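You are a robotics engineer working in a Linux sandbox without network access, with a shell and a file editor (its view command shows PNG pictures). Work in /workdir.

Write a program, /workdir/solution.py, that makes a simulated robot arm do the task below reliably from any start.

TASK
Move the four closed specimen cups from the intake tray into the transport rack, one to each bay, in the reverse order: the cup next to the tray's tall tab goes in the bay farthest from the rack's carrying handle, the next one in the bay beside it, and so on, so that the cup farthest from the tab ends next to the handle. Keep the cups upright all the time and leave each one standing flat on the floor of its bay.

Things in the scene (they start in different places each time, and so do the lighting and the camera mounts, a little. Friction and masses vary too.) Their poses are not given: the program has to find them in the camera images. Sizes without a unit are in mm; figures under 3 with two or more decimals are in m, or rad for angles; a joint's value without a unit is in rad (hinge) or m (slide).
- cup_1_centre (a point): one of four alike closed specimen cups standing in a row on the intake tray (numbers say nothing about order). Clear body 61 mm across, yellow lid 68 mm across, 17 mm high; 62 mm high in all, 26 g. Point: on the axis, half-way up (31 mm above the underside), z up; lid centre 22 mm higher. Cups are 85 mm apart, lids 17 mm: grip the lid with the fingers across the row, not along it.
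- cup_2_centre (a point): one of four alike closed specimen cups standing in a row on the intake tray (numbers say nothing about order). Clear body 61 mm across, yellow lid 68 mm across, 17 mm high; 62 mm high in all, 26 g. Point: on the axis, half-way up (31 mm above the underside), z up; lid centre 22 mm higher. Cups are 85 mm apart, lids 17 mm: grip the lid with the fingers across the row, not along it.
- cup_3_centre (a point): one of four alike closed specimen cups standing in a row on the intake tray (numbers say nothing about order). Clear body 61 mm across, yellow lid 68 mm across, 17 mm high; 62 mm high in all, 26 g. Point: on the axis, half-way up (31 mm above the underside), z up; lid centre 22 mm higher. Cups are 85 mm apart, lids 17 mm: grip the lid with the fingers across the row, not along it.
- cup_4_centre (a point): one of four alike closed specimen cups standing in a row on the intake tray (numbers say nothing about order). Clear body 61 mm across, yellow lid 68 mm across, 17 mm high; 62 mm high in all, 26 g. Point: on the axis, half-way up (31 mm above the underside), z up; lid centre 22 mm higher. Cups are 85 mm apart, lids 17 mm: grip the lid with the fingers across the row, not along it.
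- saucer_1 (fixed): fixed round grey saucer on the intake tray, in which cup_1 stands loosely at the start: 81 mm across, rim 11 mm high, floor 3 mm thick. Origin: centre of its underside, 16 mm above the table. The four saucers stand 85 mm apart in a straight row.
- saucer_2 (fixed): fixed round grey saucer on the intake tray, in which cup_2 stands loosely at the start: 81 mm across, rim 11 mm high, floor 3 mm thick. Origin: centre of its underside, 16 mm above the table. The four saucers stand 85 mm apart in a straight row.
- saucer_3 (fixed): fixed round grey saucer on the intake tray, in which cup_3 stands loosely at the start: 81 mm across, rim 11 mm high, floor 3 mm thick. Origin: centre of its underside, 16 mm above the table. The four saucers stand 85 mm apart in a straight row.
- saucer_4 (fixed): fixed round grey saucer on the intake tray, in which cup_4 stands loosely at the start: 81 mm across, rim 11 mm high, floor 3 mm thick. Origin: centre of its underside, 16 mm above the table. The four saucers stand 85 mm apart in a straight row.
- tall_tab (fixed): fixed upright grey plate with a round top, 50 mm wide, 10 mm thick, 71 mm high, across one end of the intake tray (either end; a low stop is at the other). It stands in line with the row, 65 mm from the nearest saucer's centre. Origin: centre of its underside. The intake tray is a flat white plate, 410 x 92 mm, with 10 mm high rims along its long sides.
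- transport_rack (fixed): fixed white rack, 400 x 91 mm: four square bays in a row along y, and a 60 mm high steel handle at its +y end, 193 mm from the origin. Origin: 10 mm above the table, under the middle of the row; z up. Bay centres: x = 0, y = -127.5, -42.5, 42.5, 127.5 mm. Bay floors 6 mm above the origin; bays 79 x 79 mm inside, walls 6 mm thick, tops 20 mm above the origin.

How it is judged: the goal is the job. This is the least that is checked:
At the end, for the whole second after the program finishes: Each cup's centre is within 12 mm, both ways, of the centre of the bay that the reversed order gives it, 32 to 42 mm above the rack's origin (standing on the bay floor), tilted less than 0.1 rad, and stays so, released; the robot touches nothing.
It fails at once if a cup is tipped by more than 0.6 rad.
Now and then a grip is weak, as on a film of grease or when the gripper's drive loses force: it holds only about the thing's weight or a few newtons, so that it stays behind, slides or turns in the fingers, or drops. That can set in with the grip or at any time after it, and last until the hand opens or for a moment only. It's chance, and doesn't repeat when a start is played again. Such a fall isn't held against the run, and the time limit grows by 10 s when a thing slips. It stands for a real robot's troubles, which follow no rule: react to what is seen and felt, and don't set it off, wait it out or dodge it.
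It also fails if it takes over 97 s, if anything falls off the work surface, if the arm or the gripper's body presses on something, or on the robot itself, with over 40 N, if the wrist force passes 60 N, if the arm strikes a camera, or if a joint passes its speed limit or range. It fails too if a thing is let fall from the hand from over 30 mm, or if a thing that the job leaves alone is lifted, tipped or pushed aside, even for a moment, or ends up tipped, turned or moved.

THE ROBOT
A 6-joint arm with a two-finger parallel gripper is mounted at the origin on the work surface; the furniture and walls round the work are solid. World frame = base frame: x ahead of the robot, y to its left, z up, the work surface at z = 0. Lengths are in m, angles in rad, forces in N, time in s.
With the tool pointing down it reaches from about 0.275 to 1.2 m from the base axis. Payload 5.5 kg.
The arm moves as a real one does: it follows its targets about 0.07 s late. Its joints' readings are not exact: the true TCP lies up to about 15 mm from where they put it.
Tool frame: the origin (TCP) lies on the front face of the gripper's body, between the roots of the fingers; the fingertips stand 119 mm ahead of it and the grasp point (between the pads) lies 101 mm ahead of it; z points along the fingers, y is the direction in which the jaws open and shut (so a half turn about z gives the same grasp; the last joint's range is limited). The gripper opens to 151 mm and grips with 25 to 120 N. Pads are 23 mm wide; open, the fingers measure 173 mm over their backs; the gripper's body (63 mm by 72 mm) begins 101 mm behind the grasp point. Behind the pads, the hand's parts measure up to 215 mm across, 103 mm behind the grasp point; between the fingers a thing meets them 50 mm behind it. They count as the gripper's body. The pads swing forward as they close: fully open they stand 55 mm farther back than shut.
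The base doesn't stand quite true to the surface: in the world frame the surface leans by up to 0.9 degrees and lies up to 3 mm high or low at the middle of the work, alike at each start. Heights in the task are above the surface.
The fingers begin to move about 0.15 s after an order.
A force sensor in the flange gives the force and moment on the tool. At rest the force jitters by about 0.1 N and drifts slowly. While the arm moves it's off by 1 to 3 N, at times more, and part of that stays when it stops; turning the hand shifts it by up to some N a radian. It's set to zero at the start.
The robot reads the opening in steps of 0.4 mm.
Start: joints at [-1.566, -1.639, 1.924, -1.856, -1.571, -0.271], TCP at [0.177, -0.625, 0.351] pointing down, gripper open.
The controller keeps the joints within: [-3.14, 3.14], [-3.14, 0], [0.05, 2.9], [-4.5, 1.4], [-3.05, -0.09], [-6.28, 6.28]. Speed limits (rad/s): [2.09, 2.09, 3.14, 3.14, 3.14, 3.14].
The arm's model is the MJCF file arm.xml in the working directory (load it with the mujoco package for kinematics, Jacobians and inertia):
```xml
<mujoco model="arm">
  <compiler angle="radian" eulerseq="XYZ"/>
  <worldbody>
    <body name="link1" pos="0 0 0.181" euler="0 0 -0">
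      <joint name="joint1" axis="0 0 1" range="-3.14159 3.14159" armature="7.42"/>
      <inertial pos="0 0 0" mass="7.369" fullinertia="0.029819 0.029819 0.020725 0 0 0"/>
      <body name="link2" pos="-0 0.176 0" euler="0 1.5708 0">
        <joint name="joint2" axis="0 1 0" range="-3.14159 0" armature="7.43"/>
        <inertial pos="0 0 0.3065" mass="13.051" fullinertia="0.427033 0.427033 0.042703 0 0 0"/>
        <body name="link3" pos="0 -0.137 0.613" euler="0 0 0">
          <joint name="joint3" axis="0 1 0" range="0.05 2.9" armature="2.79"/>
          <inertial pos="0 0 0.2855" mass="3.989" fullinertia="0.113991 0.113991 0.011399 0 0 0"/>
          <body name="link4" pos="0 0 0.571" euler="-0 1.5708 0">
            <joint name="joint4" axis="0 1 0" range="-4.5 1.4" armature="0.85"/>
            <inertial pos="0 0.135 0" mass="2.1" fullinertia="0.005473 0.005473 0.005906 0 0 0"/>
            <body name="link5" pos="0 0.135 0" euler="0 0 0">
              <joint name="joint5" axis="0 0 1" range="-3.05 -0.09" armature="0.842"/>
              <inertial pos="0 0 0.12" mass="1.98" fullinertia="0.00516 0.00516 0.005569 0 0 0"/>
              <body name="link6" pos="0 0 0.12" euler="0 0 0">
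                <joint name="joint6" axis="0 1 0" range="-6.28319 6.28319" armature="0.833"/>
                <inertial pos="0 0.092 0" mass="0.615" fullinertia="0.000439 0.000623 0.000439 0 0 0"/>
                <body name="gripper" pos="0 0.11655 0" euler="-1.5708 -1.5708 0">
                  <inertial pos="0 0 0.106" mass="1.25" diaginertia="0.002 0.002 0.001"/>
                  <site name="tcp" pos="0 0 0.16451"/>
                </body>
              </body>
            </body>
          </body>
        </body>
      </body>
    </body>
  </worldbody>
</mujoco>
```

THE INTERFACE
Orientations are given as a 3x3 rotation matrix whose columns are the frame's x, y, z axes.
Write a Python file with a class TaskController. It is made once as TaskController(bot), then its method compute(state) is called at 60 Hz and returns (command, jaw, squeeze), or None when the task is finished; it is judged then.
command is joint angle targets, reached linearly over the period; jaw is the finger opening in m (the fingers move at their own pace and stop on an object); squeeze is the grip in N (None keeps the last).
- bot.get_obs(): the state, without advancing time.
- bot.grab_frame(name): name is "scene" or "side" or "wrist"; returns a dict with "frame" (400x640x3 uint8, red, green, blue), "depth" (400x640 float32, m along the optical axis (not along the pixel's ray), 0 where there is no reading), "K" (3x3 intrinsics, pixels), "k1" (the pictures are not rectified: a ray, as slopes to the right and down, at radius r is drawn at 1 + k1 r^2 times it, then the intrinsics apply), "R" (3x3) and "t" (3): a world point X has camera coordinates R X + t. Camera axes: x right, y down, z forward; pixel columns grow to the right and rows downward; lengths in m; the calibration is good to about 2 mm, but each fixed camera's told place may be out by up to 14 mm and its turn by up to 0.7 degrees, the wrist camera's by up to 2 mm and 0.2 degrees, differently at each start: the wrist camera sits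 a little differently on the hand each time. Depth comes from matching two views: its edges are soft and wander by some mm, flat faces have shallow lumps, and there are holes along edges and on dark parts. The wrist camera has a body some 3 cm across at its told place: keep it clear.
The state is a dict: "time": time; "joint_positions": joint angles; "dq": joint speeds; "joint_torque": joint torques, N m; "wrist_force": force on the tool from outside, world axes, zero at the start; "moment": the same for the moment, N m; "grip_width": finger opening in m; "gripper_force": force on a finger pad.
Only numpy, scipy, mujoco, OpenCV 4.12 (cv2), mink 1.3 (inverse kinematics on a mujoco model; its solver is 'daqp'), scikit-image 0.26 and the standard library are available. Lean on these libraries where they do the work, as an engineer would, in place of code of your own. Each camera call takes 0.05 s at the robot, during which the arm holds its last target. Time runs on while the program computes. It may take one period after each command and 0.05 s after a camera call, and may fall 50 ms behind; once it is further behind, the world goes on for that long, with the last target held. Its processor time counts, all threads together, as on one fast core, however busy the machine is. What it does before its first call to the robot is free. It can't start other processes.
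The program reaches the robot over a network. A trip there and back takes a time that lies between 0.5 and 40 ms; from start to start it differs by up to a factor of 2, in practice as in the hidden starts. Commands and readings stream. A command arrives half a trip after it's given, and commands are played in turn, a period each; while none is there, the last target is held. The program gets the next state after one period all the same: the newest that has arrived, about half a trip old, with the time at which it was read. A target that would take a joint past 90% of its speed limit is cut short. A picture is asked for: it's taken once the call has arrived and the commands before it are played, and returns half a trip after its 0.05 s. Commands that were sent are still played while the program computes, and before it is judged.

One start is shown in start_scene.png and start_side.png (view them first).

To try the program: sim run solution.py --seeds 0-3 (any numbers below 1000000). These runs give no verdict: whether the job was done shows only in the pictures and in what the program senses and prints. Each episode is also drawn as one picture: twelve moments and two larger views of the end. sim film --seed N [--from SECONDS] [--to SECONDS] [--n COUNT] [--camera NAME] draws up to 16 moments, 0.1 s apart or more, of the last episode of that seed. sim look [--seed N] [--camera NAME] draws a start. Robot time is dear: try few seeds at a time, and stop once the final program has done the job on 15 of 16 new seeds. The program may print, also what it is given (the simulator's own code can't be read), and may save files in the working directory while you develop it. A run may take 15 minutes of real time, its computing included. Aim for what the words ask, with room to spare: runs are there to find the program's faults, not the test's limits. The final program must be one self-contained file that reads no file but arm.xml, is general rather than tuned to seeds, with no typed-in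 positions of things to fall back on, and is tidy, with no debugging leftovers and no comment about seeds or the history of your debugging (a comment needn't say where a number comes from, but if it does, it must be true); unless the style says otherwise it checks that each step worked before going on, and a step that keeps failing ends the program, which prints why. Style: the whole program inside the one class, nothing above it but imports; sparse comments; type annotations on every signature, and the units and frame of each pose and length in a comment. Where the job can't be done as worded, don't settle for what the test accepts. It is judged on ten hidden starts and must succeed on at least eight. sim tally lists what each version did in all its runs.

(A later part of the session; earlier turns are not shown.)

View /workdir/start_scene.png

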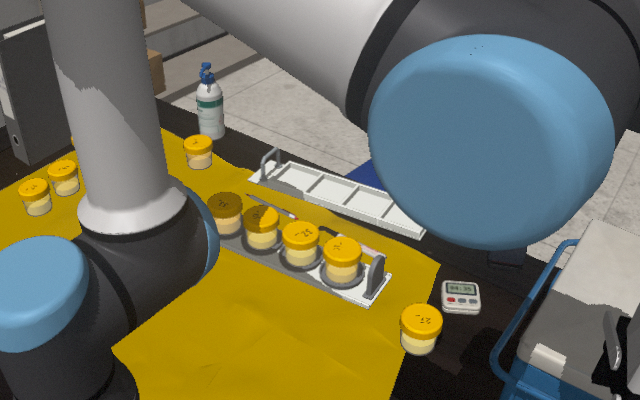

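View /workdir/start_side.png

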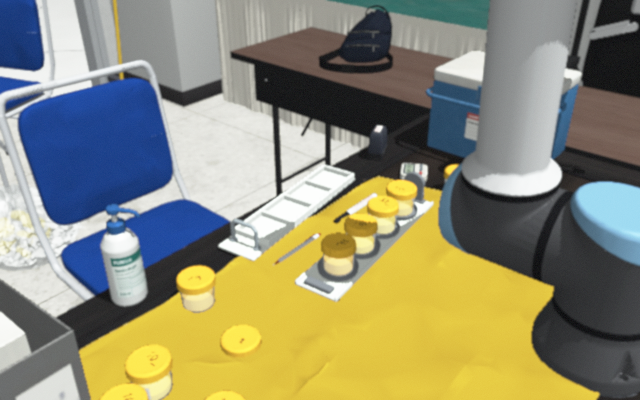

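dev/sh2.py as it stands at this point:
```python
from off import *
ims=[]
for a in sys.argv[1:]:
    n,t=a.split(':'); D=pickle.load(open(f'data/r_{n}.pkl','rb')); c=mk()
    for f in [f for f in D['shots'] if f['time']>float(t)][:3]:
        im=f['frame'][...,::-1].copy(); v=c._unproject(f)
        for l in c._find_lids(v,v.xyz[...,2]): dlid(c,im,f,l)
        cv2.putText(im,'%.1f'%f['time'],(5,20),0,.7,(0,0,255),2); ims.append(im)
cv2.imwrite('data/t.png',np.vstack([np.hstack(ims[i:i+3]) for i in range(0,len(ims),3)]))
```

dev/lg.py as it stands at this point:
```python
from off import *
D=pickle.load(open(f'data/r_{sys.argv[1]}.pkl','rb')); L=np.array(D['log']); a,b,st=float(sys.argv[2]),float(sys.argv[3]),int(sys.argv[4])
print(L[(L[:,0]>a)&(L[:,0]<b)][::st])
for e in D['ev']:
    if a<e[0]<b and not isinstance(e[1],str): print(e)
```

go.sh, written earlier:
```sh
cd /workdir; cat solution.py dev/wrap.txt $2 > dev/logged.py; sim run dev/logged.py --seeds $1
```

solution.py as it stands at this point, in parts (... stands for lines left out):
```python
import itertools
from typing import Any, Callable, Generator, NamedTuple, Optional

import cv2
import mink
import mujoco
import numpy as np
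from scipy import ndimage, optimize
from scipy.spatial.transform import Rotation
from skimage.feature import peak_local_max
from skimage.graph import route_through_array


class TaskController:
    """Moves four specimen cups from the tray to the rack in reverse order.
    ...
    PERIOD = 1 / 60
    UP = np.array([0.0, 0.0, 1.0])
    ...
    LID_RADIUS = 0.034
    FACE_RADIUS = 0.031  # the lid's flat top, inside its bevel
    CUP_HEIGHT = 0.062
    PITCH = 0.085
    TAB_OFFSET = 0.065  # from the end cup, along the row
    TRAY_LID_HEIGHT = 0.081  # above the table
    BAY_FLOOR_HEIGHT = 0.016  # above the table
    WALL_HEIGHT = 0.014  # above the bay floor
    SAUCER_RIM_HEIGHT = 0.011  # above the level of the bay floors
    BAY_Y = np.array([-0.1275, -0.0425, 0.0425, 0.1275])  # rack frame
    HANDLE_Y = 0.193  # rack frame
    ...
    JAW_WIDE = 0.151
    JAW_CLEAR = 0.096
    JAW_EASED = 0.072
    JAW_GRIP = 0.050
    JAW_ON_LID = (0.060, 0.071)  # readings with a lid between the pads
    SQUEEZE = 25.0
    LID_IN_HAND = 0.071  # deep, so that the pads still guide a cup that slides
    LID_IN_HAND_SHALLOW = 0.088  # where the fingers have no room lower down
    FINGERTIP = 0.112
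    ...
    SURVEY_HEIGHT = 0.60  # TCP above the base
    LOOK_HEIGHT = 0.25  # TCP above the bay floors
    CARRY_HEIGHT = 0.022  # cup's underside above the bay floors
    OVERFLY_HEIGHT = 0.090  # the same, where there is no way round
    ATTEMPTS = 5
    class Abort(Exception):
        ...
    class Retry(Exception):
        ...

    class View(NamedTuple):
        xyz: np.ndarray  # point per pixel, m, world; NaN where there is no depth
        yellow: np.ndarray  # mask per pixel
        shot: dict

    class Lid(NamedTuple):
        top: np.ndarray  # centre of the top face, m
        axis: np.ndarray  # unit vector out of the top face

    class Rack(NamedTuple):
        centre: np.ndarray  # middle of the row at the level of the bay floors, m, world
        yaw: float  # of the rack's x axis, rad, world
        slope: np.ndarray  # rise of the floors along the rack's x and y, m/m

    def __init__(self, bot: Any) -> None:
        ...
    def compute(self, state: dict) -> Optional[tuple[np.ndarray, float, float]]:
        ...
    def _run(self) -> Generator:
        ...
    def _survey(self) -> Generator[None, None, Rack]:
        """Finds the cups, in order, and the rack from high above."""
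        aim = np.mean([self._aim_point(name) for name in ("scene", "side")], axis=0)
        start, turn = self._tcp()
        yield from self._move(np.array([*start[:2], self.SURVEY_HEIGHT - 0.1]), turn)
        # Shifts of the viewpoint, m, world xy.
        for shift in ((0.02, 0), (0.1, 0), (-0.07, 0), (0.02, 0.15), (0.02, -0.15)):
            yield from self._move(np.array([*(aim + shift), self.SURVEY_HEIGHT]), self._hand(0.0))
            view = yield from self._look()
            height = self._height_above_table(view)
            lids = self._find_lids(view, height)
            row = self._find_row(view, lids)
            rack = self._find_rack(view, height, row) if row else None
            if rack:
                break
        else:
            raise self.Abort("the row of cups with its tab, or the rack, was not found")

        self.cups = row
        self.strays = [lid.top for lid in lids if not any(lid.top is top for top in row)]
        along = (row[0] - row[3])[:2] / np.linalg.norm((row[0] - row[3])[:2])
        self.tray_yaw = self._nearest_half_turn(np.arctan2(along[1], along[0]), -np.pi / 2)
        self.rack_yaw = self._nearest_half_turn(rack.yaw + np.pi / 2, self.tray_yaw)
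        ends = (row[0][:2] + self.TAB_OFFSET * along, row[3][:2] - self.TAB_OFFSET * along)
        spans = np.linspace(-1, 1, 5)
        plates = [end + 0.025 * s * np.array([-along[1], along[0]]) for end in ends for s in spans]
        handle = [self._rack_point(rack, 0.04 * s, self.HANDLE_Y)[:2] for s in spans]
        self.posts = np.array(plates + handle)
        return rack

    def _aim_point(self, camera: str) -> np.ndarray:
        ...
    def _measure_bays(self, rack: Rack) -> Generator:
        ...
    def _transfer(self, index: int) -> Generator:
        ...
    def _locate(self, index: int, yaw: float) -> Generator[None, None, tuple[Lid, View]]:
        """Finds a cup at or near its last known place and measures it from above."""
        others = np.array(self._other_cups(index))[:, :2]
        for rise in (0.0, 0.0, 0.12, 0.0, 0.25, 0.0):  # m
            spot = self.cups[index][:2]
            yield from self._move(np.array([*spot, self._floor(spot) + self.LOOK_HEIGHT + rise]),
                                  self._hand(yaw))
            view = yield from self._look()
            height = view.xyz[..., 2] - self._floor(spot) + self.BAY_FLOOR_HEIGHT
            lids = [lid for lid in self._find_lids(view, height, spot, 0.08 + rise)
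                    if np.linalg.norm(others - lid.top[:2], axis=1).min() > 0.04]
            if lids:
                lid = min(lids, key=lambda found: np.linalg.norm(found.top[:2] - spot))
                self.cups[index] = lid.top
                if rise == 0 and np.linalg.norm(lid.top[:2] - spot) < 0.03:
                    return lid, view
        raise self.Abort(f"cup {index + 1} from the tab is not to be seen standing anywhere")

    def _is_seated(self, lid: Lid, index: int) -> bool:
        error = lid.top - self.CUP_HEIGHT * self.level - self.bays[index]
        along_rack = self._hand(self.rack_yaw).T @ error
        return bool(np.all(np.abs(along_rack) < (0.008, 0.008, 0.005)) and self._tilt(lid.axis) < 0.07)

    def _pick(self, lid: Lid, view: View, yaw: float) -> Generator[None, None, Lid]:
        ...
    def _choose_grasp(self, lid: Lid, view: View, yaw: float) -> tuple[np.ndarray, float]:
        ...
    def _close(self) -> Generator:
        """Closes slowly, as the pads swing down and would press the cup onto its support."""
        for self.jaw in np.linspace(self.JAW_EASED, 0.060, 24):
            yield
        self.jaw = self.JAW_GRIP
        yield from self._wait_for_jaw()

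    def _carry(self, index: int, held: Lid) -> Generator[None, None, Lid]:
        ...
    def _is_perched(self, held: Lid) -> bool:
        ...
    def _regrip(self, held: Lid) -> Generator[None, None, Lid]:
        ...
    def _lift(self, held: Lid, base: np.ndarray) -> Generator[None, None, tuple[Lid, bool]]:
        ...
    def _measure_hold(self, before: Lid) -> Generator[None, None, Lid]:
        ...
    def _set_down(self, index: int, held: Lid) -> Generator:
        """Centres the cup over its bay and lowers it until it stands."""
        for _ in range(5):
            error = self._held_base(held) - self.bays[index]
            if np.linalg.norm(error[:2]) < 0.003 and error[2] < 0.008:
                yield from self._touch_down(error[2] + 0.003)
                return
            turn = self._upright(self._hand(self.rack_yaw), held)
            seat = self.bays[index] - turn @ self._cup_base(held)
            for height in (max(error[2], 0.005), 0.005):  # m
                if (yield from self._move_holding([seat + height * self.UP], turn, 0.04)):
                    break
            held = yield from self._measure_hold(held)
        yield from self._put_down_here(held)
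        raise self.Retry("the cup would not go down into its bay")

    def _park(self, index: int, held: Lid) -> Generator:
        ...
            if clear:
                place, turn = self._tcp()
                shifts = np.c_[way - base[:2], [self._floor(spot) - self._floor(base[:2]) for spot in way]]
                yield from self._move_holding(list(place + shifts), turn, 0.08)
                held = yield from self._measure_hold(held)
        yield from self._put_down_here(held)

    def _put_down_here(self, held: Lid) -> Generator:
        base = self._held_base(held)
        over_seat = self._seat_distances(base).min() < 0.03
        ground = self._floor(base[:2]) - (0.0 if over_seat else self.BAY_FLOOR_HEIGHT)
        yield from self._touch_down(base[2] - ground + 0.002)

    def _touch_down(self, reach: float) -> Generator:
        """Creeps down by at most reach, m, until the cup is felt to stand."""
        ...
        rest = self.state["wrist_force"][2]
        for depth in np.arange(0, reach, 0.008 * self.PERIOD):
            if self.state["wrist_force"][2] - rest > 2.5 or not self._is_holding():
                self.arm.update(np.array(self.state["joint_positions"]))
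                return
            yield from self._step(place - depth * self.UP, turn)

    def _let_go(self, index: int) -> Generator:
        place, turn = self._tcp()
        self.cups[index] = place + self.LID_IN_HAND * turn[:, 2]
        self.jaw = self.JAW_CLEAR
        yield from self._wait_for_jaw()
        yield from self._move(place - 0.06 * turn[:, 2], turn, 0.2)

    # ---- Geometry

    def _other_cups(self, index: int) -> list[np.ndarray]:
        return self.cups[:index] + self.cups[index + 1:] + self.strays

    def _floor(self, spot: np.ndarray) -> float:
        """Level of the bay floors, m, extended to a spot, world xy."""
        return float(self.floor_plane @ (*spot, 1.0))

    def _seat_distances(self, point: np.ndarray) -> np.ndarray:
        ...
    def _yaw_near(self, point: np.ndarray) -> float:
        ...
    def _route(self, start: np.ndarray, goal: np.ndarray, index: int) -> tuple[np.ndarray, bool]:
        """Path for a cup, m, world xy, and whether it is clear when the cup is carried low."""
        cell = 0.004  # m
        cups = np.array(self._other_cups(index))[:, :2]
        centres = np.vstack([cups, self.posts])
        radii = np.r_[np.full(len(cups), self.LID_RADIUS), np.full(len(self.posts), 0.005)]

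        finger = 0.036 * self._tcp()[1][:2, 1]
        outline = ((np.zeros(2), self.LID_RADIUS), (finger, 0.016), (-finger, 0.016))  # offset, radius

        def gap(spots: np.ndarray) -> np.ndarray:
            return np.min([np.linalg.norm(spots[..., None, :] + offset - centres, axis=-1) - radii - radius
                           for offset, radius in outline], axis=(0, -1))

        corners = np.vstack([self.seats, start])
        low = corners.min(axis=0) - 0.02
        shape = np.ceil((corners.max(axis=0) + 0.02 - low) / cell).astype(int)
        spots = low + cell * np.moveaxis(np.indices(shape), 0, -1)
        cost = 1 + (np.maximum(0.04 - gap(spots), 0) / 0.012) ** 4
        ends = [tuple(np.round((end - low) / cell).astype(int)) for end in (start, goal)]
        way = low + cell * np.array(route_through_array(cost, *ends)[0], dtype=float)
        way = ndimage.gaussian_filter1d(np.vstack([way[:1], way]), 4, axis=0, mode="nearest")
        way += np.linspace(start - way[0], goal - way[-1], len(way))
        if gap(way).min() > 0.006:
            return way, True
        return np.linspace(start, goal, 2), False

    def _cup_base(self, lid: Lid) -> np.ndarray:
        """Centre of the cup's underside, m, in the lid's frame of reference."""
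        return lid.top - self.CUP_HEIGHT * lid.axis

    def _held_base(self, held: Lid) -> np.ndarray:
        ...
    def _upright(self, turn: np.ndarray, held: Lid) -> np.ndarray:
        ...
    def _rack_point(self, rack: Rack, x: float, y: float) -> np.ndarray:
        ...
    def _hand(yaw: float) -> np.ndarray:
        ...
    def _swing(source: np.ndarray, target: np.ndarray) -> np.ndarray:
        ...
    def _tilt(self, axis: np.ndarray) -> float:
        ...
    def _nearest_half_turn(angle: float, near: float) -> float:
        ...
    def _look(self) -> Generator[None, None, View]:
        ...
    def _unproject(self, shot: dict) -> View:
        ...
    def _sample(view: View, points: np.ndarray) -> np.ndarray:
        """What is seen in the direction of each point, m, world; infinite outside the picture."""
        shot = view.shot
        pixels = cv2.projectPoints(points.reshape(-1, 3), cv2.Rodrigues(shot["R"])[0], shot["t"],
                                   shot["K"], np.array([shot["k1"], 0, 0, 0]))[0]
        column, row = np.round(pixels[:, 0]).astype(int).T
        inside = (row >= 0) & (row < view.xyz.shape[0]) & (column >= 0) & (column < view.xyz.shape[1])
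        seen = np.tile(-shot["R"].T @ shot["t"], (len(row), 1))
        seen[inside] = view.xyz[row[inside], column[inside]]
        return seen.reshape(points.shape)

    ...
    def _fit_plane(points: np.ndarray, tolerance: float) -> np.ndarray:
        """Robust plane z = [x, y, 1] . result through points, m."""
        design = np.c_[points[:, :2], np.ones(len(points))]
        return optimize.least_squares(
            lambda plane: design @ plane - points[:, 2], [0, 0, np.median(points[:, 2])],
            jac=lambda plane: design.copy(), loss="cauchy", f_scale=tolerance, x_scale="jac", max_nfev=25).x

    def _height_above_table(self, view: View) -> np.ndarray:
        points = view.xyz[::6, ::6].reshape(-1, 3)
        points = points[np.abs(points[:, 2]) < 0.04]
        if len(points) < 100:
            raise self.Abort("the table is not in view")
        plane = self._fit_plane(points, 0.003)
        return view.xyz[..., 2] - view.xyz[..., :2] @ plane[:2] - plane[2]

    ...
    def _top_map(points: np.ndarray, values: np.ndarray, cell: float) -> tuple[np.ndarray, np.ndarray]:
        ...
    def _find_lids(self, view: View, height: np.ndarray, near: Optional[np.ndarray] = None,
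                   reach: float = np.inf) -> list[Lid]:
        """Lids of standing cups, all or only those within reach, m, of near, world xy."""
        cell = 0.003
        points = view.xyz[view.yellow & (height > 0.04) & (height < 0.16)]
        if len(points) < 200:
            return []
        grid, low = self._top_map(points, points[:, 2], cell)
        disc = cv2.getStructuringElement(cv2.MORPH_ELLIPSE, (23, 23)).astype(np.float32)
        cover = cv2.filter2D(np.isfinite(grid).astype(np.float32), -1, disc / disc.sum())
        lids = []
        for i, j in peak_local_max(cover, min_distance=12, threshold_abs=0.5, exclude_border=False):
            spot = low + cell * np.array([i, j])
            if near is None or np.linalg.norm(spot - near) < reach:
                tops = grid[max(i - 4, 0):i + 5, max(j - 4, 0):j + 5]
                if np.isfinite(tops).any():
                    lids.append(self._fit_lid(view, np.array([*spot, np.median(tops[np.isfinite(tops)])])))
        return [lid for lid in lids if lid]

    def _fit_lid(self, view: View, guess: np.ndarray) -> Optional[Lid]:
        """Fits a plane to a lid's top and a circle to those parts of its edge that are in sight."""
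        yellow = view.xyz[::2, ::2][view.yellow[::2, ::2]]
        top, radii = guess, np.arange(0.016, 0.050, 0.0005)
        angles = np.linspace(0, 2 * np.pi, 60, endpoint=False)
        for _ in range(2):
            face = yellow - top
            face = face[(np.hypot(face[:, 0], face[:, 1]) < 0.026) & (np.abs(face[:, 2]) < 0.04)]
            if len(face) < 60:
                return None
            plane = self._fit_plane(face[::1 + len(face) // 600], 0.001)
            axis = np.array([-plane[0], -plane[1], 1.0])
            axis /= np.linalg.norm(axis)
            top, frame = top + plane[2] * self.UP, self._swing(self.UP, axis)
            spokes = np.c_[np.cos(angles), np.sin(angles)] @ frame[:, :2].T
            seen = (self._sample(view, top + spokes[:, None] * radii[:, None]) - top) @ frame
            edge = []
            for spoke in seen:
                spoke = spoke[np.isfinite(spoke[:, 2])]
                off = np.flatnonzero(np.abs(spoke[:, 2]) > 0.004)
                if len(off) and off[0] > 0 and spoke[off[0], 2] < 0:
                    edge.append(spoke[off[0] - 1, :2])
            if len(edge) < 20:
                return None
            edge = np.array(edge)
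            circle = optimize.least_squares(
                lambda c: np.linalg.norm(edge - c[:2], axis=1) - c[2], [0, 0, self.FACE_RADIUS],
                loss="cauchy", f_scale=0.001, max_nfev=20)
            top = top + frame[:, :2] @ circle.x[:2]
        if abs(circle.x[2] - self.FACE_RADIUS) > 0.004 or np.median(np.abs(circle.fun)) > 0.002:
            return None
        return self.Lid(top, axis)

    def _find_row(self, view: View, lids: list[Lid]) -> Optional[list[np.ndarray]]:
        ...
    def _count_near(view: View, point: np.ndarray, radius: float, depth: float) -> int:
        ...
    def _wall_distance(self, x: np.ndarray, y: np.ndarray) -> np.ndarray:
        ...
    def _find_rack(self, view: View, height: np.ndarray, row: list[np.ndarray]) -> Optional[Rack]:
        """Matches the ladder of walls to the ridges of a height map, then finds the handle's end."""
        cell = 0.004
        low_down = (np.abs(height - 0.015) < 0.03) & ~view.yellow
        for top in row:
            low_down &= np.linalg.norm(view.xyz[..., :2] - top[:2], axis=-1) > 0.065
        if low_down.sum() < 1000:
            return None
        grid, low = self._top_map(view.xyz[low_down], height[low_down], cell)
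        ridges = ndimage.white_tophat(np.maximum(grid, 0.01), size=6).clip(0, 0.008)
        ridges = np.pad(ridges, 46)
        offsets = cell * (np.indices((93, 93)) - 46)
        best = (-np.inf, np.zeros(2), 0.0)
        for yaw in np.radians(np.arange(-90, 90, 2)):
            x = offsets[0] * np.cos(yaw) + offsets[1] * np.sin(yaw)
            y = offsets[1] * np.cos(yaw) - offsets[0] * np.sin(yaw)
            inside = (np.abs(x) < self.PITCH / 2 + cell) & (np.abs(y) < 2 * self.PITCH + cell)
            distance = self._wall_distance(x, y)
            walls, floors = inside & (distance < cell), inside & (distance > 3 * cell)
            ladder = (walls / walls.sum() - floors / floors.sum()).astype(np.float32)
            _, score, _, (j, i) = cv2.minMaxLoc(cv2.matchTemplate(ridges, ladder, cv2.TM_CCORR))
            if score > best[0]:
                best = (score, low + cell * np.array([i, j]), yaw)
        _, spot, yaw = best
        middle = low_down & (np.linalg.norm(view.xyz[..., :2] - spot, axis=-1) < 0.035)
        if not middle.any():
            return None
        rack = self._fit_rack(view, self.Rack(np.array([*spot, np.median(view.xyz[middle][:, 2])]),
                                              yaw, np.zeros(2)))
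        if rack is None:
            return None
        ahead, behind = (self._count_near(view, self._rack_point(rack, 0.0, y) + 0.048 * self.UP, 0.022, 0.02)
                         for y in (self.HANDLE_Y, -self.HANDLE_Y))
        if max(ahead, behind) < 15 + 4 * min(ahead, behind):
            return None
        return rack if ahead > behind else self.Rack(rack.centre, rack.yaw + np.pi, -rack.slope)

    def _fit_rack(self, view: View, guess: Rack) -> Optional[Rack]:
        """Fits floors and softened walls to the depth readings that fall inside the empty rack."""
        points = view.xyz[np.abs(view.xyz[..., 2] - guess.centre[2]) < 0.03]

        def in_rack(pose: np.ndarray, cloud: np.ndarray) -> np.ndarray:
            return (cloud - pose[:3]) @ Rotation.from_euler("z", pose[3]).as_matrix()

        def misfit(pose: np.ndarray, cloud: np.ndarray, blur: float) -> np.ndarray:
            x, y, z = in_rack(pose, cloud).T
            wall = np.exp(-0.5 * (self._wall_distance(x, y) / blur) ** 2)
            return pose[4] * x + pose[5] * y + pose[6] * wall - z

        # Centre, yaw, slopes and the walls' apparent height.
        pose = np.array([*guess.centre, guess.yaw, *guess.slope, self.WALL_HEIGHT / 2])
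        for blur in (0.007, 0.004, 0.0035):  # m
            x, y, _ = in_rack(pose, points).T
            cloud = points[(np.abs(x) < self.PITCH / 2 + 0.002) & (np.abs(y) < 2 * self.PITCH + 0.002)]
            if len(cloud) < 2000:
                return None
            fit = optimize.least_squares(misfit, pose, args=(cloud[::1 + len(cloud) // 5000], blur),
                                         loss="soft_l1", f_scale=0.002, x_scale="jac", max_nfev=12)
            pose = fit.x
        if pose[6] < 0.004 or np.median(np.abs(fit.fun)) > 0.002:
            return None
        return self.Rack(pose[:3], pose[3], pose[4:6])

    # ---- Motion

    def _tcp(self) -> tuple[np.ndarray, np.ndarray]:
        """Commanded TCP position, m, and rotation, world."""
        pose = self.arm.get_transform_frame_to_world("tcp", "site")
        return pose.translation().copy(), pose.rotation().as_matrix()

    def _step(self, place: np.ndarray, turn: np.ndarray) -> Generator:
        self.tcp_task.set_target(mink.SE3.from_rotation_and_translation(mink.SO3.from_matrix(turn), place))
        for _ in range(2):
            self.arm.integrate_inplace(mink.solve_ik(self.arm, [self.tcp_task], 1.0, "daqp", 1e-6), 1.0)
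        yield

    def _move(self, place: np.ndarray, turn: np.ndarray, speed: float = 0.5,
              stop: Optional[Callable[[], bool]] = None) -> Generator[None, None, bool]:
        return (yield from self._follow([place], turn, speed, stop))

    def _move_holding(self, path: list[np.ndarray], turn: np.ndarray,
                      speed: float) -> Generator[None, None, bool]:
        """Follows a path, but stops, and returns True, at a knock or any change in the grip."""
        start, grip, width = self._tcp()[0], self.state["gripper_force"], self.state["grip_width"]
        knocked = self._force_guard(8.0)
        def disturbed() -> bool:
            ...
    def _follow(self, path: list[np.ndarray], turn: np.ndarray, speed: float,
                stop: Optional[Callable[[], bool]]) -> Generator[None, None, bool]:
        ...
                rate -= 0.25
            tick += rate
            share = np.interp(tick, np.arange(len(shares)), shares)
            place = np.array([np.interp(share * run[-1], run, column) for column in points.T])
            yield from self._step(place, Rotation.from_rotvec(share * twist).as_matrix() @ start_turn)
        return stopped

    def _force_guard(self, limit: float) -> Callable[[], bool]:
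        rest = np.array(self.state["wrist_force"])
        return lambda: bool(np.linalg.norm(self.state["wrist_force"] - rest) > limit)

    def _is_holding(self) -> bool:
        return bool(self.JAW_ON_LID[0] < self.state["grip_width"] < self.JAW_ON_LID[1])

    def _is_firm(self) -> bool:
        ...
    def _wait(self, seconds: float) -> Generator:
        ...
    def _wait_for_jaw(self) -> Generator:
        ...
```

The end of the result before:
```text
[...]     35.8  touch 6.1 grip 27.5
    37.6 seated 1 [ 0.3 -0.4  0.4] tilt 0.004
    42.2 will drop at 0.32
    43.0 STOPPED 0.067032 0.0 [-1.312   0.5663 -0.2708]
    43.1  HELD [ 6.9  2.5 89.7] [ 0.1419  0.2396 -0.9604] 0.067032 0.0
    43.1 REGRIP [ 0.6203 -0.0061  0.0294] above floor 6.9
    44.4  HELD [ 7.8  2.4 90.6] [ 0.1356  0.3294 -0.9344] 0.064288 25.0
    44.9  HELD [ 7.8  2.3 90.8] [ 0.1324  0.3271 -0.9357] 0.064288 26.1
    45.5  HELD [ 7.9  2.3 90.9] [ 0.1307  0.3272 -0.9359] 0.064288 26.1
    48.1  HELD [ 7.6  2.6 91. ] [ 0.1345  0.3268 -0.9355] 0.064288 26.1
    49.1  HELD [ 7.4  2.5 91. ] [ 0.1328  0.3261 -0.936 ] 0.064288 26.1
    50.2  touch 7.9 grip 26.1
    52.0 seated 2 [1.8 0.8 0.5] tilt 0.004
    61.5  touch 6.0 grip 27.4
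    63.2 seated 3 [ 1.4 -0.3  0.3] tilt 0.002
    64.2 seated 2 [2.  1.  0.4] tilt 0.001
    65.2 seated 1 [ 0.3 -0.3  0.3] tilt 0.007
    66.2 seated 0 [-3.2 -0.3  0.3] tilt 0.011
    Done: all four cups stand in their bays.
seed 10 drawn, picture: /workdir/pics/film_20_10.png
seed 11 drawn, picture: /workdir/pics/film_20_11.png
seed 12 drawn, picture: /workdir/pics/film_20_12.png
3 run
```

```bash
cd /workdir; rm -f data/r_33f73983.pkl data/r_5b6fa9a7.pkl; cd dev; python sh2.py d9dd9325:30.3 d9dd9325:36; python lg.py d9dd9325 30.1 31.2 3; cd ..; sim film --seed 11 --from 30 --to 36 --n 16 --camera wrist
```

View /workdir/data/t.png

View /workdir/pics/film_20_10.png

```text
[[30.1083  0.0647 26.938  -0.7489  0.1469  0.3849  0.5367 -0.0434  0.1759  0.05  ]
 [30.1583  0.0647 26.9379 -0.695  -0.5589 -0.0545  0.5438 -0.0378  0.1759  0.05  ]
 [30.2083  0.0647 26.9388 -1.136   0.332  -0.5737  0.5509 -0.0322  0.1759  0.05  ]
 [30.2583  0.0647 26.939  -0.8791  0.2377 -0.2643  0.5579 -0.0266  0.176   0.05  ]
 [30.3083  0.0647 26.9392 -0.858   0.446   0.0505  0.5649 -0.0209  0.176   0.05  ]
 [30.3583  0.0666  0.0028 -1.8703 -0.416   0.4833  0.5702 -0.0168  0.176   0.05  ]
 [30.4083  0.067   0.     -0.0619  1.6117  0.1042  0.5708 -0.0163  0.176   0.05  ]
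 [30.4583  0.067   0.      1.567   2.333   0.8722  0.5708 -0.0163  0.176   0.05  ]
 [30.5083  0.067   0.     -0.0263  1.5473 -0.164   0.5708 -0.0163  0.176   0.05  ]
 [30.5583  0.067   0.     -0.3482  0.6964  0.632   0.5708 -0.0163  0.176   0.05  ]
 [30.7     0.067   0.     -0.7958  0.4656  0.4284  0.5708 -0.0163  0.176   0.05  ]
 [30.75    0.067   0.     -0.8596  0.4396  0.1368  0.5708 -0.0163  0.176   0.05  ]
 [30.8     0.067   0.     -0.6714  0.4727  0.172   0.5708 -0.0163  0.176   0.05  ]
 [30.95    0.067   0.     -0.9984  0.3178  0.4514  0.5708 -0.0163  0.1756  0.05  ]
 [31.      0.067   0.     -0.8665  0.5814  0.5933  0.5708 -0.0163  0.1752  0.05  ]
 [31.05    0.067   0.     -1.0005  0.3969  0.6147  0.5708 -0.0163  0.1748  0.05  ]
 [31.1     0.067   0.     -0.8691  0.8004  0.1188  0.5708 -0.0163  0.1744  0.05  ]
 [31.15    0.067   0.     -1.3596  0.6762  0.7789  0.5708 -0.0163  0.174   0.05  ]]
picture: /workdir/pics/part_1_11.png
```

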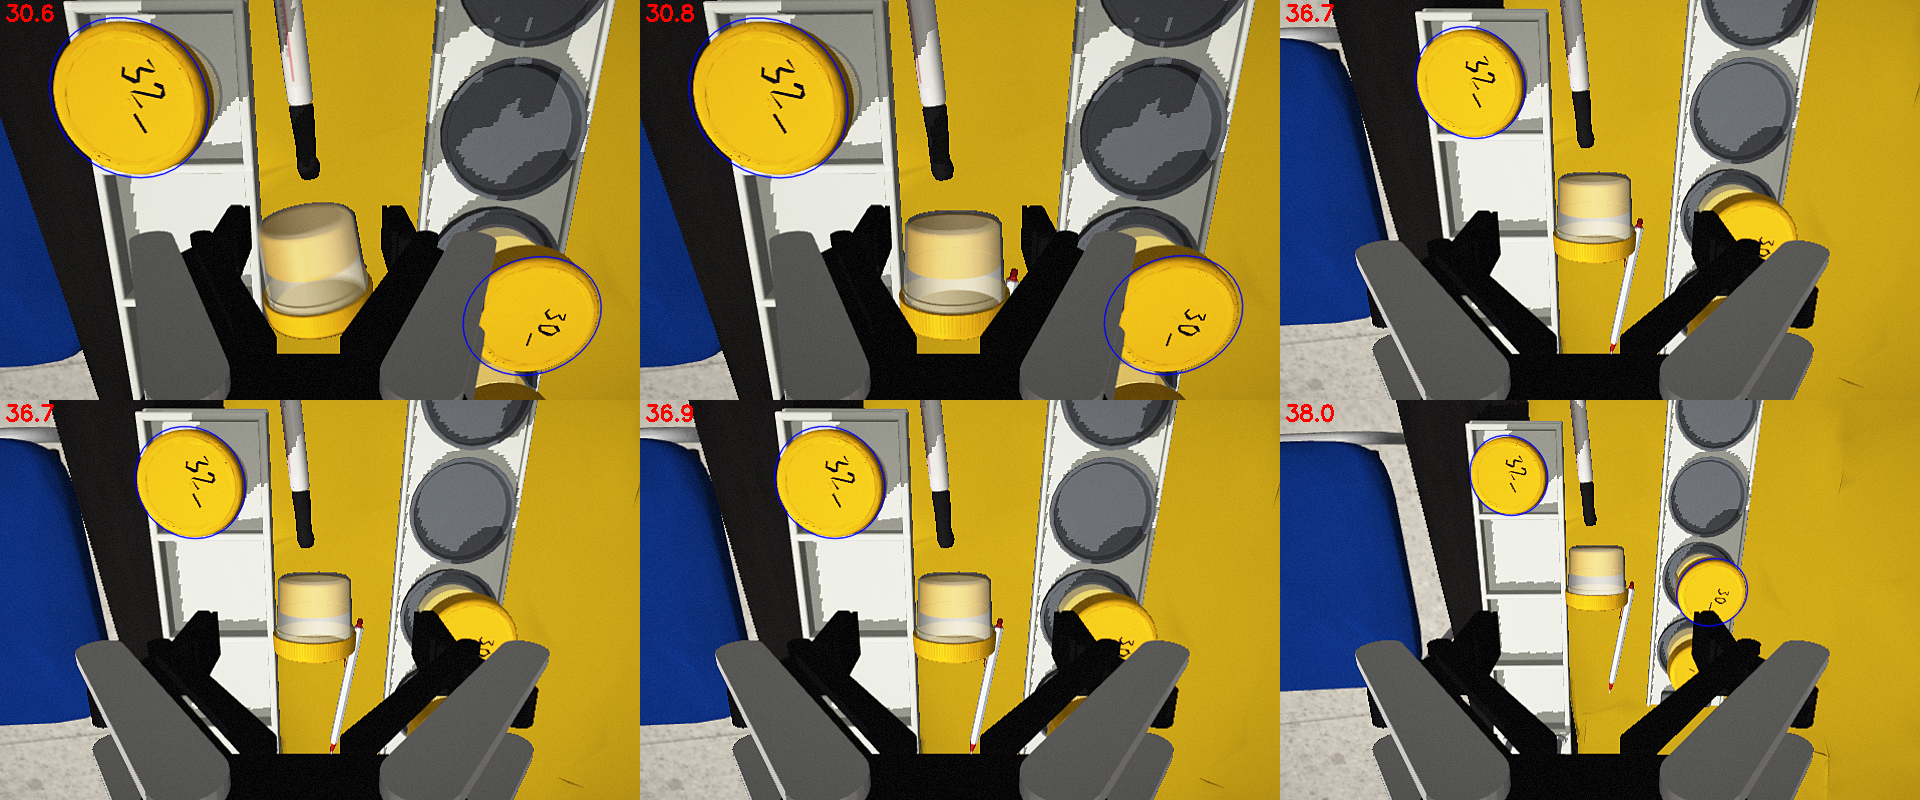

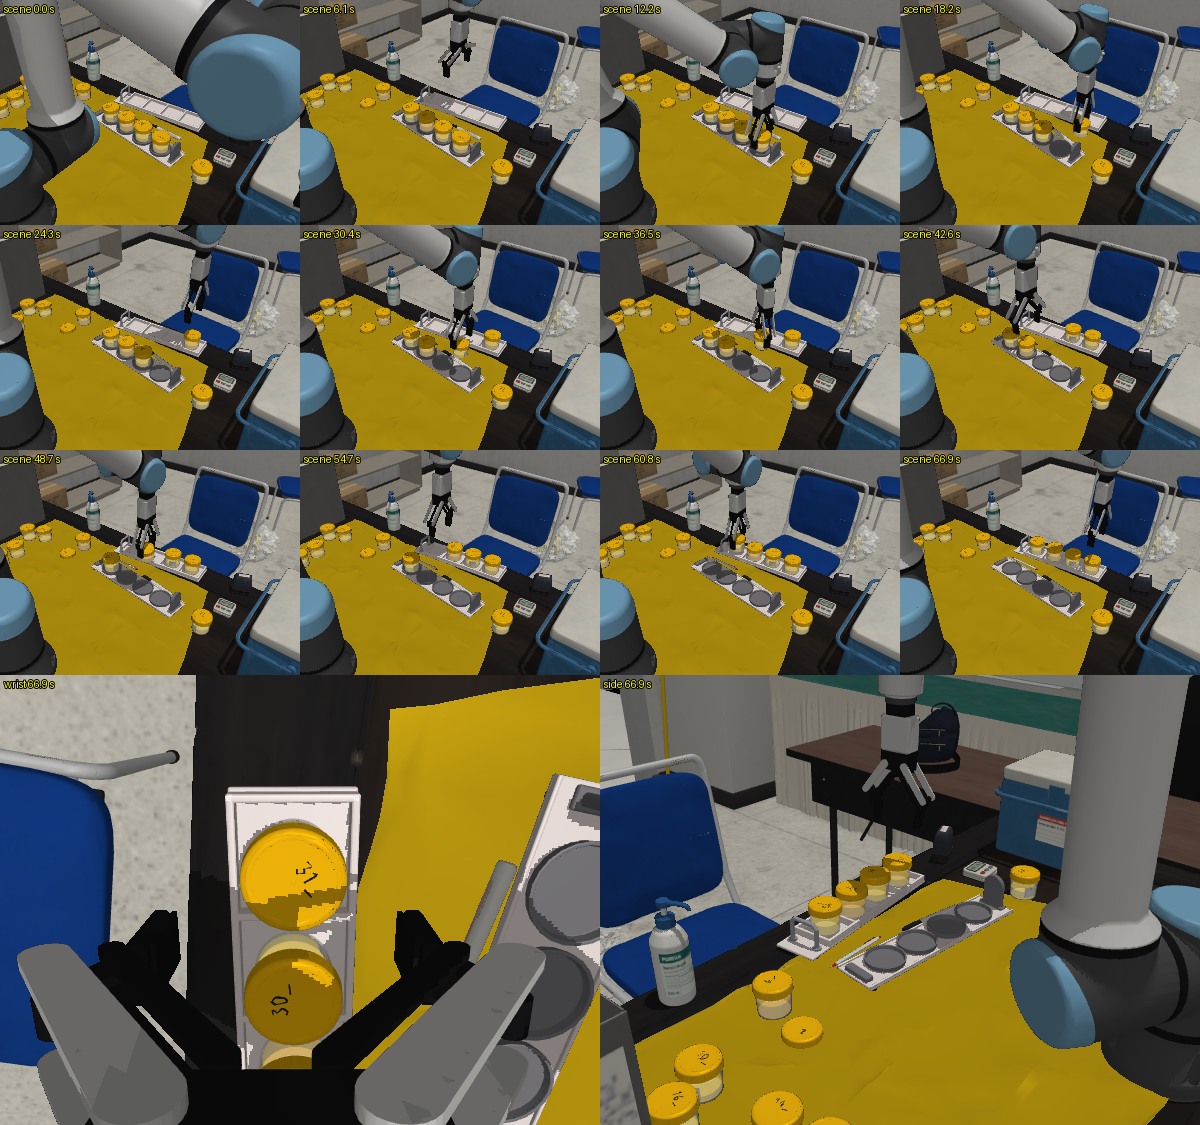

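```bash
cd /workdir; cat dev/edh.py > dev/ed5.py; cat >> dev/ed5.py <<'E'
rep("""        cost = 1 + (np.maximum(0.04 - gap(spots), 0) / 0.012) ** 4
""","""        # A slip does least harm over the middle of the tray or rack, so leave them only briefly.
        middles = np.vstack([np.linspace(row[0], row[-1], 30) for row in np.split(self.seats, 2)])
        exposed = np.minimum(KDTree(middles).query(spots)[0] / 0.025, 1.0)
        cost = 1 + 3 * exposed + (np.maximum(0.035 - gap(spots), 0) / 0.010) ** 4
""")
rep("from scipy.spatial.transform","from scipy.spatial import KDTree\nfrom scipy.spatial.transform")
rep("if not any(lid.top is top for top in row)]","if np.linalg.norm(row - lid.top, axis=1).min() > 0.04]")
rep("for rise in (0.0, 0.0, 0.12, 0.0, 0.25, 0.0):  # m","for rise in (0.0, 0.0, 0.14, 0.0, 0.0):  # m above the usual viewpoint")
rep("""spot, 0.08 + rise)
                    if np.linalg.norm(others - lid.top[:2], axis=1).min() > 0.04]""","""spot, 0.08 + rise / 2)
                    if np.linalg.norm(others - lid.top[:2], axis=1).min() > 0.04
                    and self._tilt(lid.axis) < 0.7]""")
rep('is not to be seen standing anywhere','was not found standing; it may have fallen over')
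rep("""        for self.jaw in np.linspace(self.JAW_EASED, 0.060, 24):
""","""        for opening in np.linspace(self.JAW_EASED, self.JAW_ON_LID[0], 24):
            self.jaw = float(opening)
""")
rep("np.linalg.norm(error[:2]) < 0.003 and","np.linalg.norm(error[:2]) < 0.004 and")
rep("""        along_rack = self._hand(self.rack_yaw).T @ error
""","""        along_rack = self._hand(self.rack_yaw).T @ error  # m, along the rack, across it, down
""")
rep('''    def _move(self, place: np.ndarray, turn: np.ndarray, speed: float = 0.5,
              stop: Optional[Callable[[], bool]] = None) -> Generator[None, None, bool]:
''','''    def _move(self, place: np.ndarray, turn: np.ndarray, speed: float = 0.5,
              stop: Optional[Callable[[], bool]] = None) -> Generator[None, None, bool]:
        """Straight move of the TCP to a position, m, and rotation, world; True if stopped early."""
''')
rep('''    def _step(self, place: np.ndarray, turn: np.ndarray) -> Generator:
''','''    def _step(self, place: np.ndarray, turn: np.ndarray) -> Generator:
        """Commands a TCP position, m, and rotation, world, for one period."""
''')
rep('''    def _put_down_here(self, held: Lid) -> Generator:
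''','''    def _put_down_here(self, held: Lid) -> Generator:
        """Lowers the cup, its lid given in the tool frame, onto whatever is below."""
''')
rep('''    def _let_go(self, index: int) -> Generator:
''','''    def _let_go(self, index: int) -> Generator:
        """Opens the hand, notes where the cup was left and backs off along the fingers."""
''')
rep('''    def _height_above_table(self, view: View) -> np.ndarray:
''','''    def _height_above_table(self, view: View) -> np.ndarray:
        """Height of each pixel's point above the fitted table plane, m."""
''')
rep('''    def _other_cups(self, index: int) -> list[np.ndarray]:
''','''    def _other_cups(self, index: int) -> list[np.ndarray]:
        """Lid tops of all the other known cups, m, world."""
''')
rep('''    def _force_guard(self, limit: float) -> Callable[[], bool]:
''','''    def _force_guard(self, limit: float) -> Callable[[], bool]:
        """A test for whether the wrist force has changed by more than limit, N, from now."""
''')
rep('"""Centre of the cup\'s underside, m, in the lid\'s frame of reference."""','"""Centre of the cup\'s underside, m, in whichever frame the lid is given."""')
rep('"""Centres the cup over its bay and lowers it until it stands."""','"""Centres the cup, its lid given in the tool frame, over its bay and stands it there."""')
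rep("m, world; infinite outside the picture.","m, world; the camera's place if out of frame.")
rep("""        ridges = np.pad(ridges, 46)
        offsets = cell * (np.indices((93, 93)) - 46)
""","""        margin = round((2 * self.PITCH + 0.014) / cell)
        ridges = np.pad(ridges, margin)
        offsets = cell * (np.indices((2 * margin + 1,) * 2) - margin)  # m, world xy
""")
rep("        cell = 0.003\n","        cell = 0.003  # m\n")
rep("        cell = 0.004\n","        cell = 0.004  # m\n")
rep("top, radii = guess, np.arange(0.016, 0.050, 0.0005)","top, radii = guess, np.arange(0.016, 0.050, 0.0005)  # m; top in the world frame")
rep("  # offset, radius","  # offset, radius, m")
rep("# Centre, yaw, slopes and the walls' apparent height.","# Centre (m, world), yaw (rad), slopes and the walls' apparent height (m).")
rep("        top: np.ndarray  # centre of the top face, m\n","        top: np.ndarray  # centre of the top face, m; world, or tool frame for a held lid\n")
open('/workdir/solution.py','w').write(s)
E
python dev/ed5.py; sed -i "s/shots=s.shots,/shots=s.shots[-24:],/" dev/wrap.txt; sh dev/go.sh 7-8 dev/drop.txt
```

```text
seed 7: ran (80.43 s, 0.49 s of it while the program computed)
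  peaks (forces smoothed over 0.04 s; joint_speed as a share of its limit): {'wrist_N': 9.47, 'joint_speed': 0.47}
  printed:
    log f2b3fff2
    8.5 rack [0.4755 0.0307 0.0214] 0.09 tab cup [0.6736 0.1534 0.0863] yaw -1.65 pitch [0.0861 0.0861 0.0863] strays 1
    13.3 will drop at 0.37
    14.3 STOPPED 0.067032 0.0 [-1.399  -1.5684  0.5178]
    14.4  HELD [ -7.7  10.1 107.2] [ 0.0552  0.2666 -0.9622] 0.067032 0.0
    14.4 PARK [0.5597 0.1244 0.0104]
    15.1  touch 3.3 grip 1.4
    Cup 1 from the tab: the cup is not held securely; trying again.
    16.7 GRASP [0.5436 0.126  0.0704] tilt 0.22 dyaw 1.22 0.071
    25.5  touch 6.6 grip 27.3
    27.3 seated 0 [-0.1 -0.5  0.6] tilt 0.008
    Cup 2 from the tab: the fingers did not close firmly on the lid; trying again.
    36.1 will drop at 0.51
    36.9 STOPPED 0.067032 0.012495908125122685 [-1.2154 -0.3934 -0.0631]
    37.1  HELD [  5.    5.5 104.1] [-0.0038  0.2227 -0.9749] 0.067032 0.0
    37.1 PARK [0.5728 0.066  0.0138]
    37.3  touch 0.4 grip 1.7
    Cup 2 from the tab: the cup is not held securely; trying again.
    38.9 GRASP [0.5487 0.0664 0.072 ] tilt 0.38 dyaw 1.21 0.071
    42.2 OVERFLY
    50.5  touch 6.7 grip 27.2
    52.3 seated 1 [ 0.3 -0.2  0.6] tilt 0.005
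    56.9 will drop at 0.24
    57.5 STOPPED 0.067032 0.0 [-0.649   1.163  -0.3124]
    57.6  HELD [-0.7  0.1 84.9] [ 0.0013  0.0647 -0.9979] 0.067032 0.0
    57.6 REGRIP [0.6377 0.0295 0.0328] above floor 9.5
    58.9  HELD [-1.1 -0.6 85.2] [-0.0001  0.0345 -0.9994] 0.064288 25.6
    59.3  HELD [-1.  -0.3 85.5] [ 0.0059  0.0342 -0.9994] 0.064288 27.0
    59.8  HELD [-0.8 -0.4 85.5] [ 0.0059  0.0345 -0.9994] 0.064288 27.0
    61.6  HELD [-0.9 -0.4 85.5] [ 0.0058  0.0347 -0.9994] 0.064288 27.0
    62.4  HELD [-0.9 -0.  85.7] [ 0.0055  0.0327 -0.9995] 0.064288 27.0
    63.4  touch 6.6 grip 27.3
    65.1 seated 2 [0.7 0.7 0.6] tilt 0.008
    74.3  touch 6.7 grip 27.3
    76.1 seated 3 [0.9 0.1 0.6] tilt 0.005
    77.1 seated 2 [1.  0.8 0.5] tilt 0.009
    78.0 seated 1 [0.3 0.  0.6] tilt 0.002
    79.0 seated 0 [ 0.1 -0.4  0.6] tilt 0.015
    Done: all four cups stand in their bays.
seed 8: ran (47.55 s, 0.28 s of it while the program computed)
  peaks (forces smoothed over 0.04 s; joint_speed as a share of its limit): {'wrist_N': 6.93, 'joint_speed': 0.48}
  printed:
    log 707933c5
    8.4 rack [ 0.6751 -0.0169  0.0216] -0.05 tab cup [0.461  0.166  0.0786] yaw -1.50 pitch [0.086  0.0859 0.0856] strays 1
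    13.3 will drop at 0.44
    14.8 STOPPED 0.067032 0.016216460356304196 [ 0.2754  3.7322 -1.3717]
    14.9  HELD [-7.4 -4.1 82.6] [ 0.0142 -0.1901 -0.9817] 0.067032 0.0
    14.9 REGRIP [0.6501 0.1024 0.0317] above floor 12.4
    16.2  HELD [-8.8 -3.5 82.4] [ 0.013  -0.1831 -0.983 ] 0.065464 1.5
    16.6  HELD [-8.2 -3.6 88.6] [ 0.0203 -0.2235 -0.9745] 0.063504 29.2
    16.6 REGRIP [0.6476 0.1034 0.033 ] above floor 13.8
    17.9  HELD [-8.1 -5.9 91.1] [ 0.0221 -0.3337 -0.9424] 0.06468 25.7
    18.4  HELD [-8.1 -5.  91.3] [ 0.0261 -0.3308 -0.9433] 0.064288 26.2
    18.9  HELD [-8.6 -5.6 91.5] [ 0.0178 -0.334  -0.9424] 0.064288 26.2
    21.9  HELD [-8.3 -5.1 91.5] [ 0.0242 -0.3357 -0.9417] 0.064288 26.2
    22.9  HELD [-8.5 -5.1 91.5] [ 0.0234 -0.3319 -0.943 ] 0.064288 26.2
    23.7  touch 5.0 grip 27.3
    25.6 seated 0 [-0.  -1.4  0.3] tilt 0.012
    30.3 will drop at 0.64
    31.8 STOPPED 0.067032 0.0 [ 0.2842  1.4069 -0.4116]
    35.3  touch 23.9 grip 0.0
    Cup 2 from the tab: the lid cannot be made out between the fingers; trying again.
    37.3 GRASP [0.6805 0.0308 0.0825] tilt 0.24 dyaw 0.35 0.071
    41.5  touch 6.7 grip 26.7
    Cup 2 from the tab: the lid cannot be made out between the fingers; trying again.
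    Stopped: cup 2 from the tab was not found standing; it may have fallen over
seed 7 drawn, picture: /workdir/pics/film_22_7.png
seed 8 drawn, picture: /workdir/pics/film_22_8.png
2 run
```

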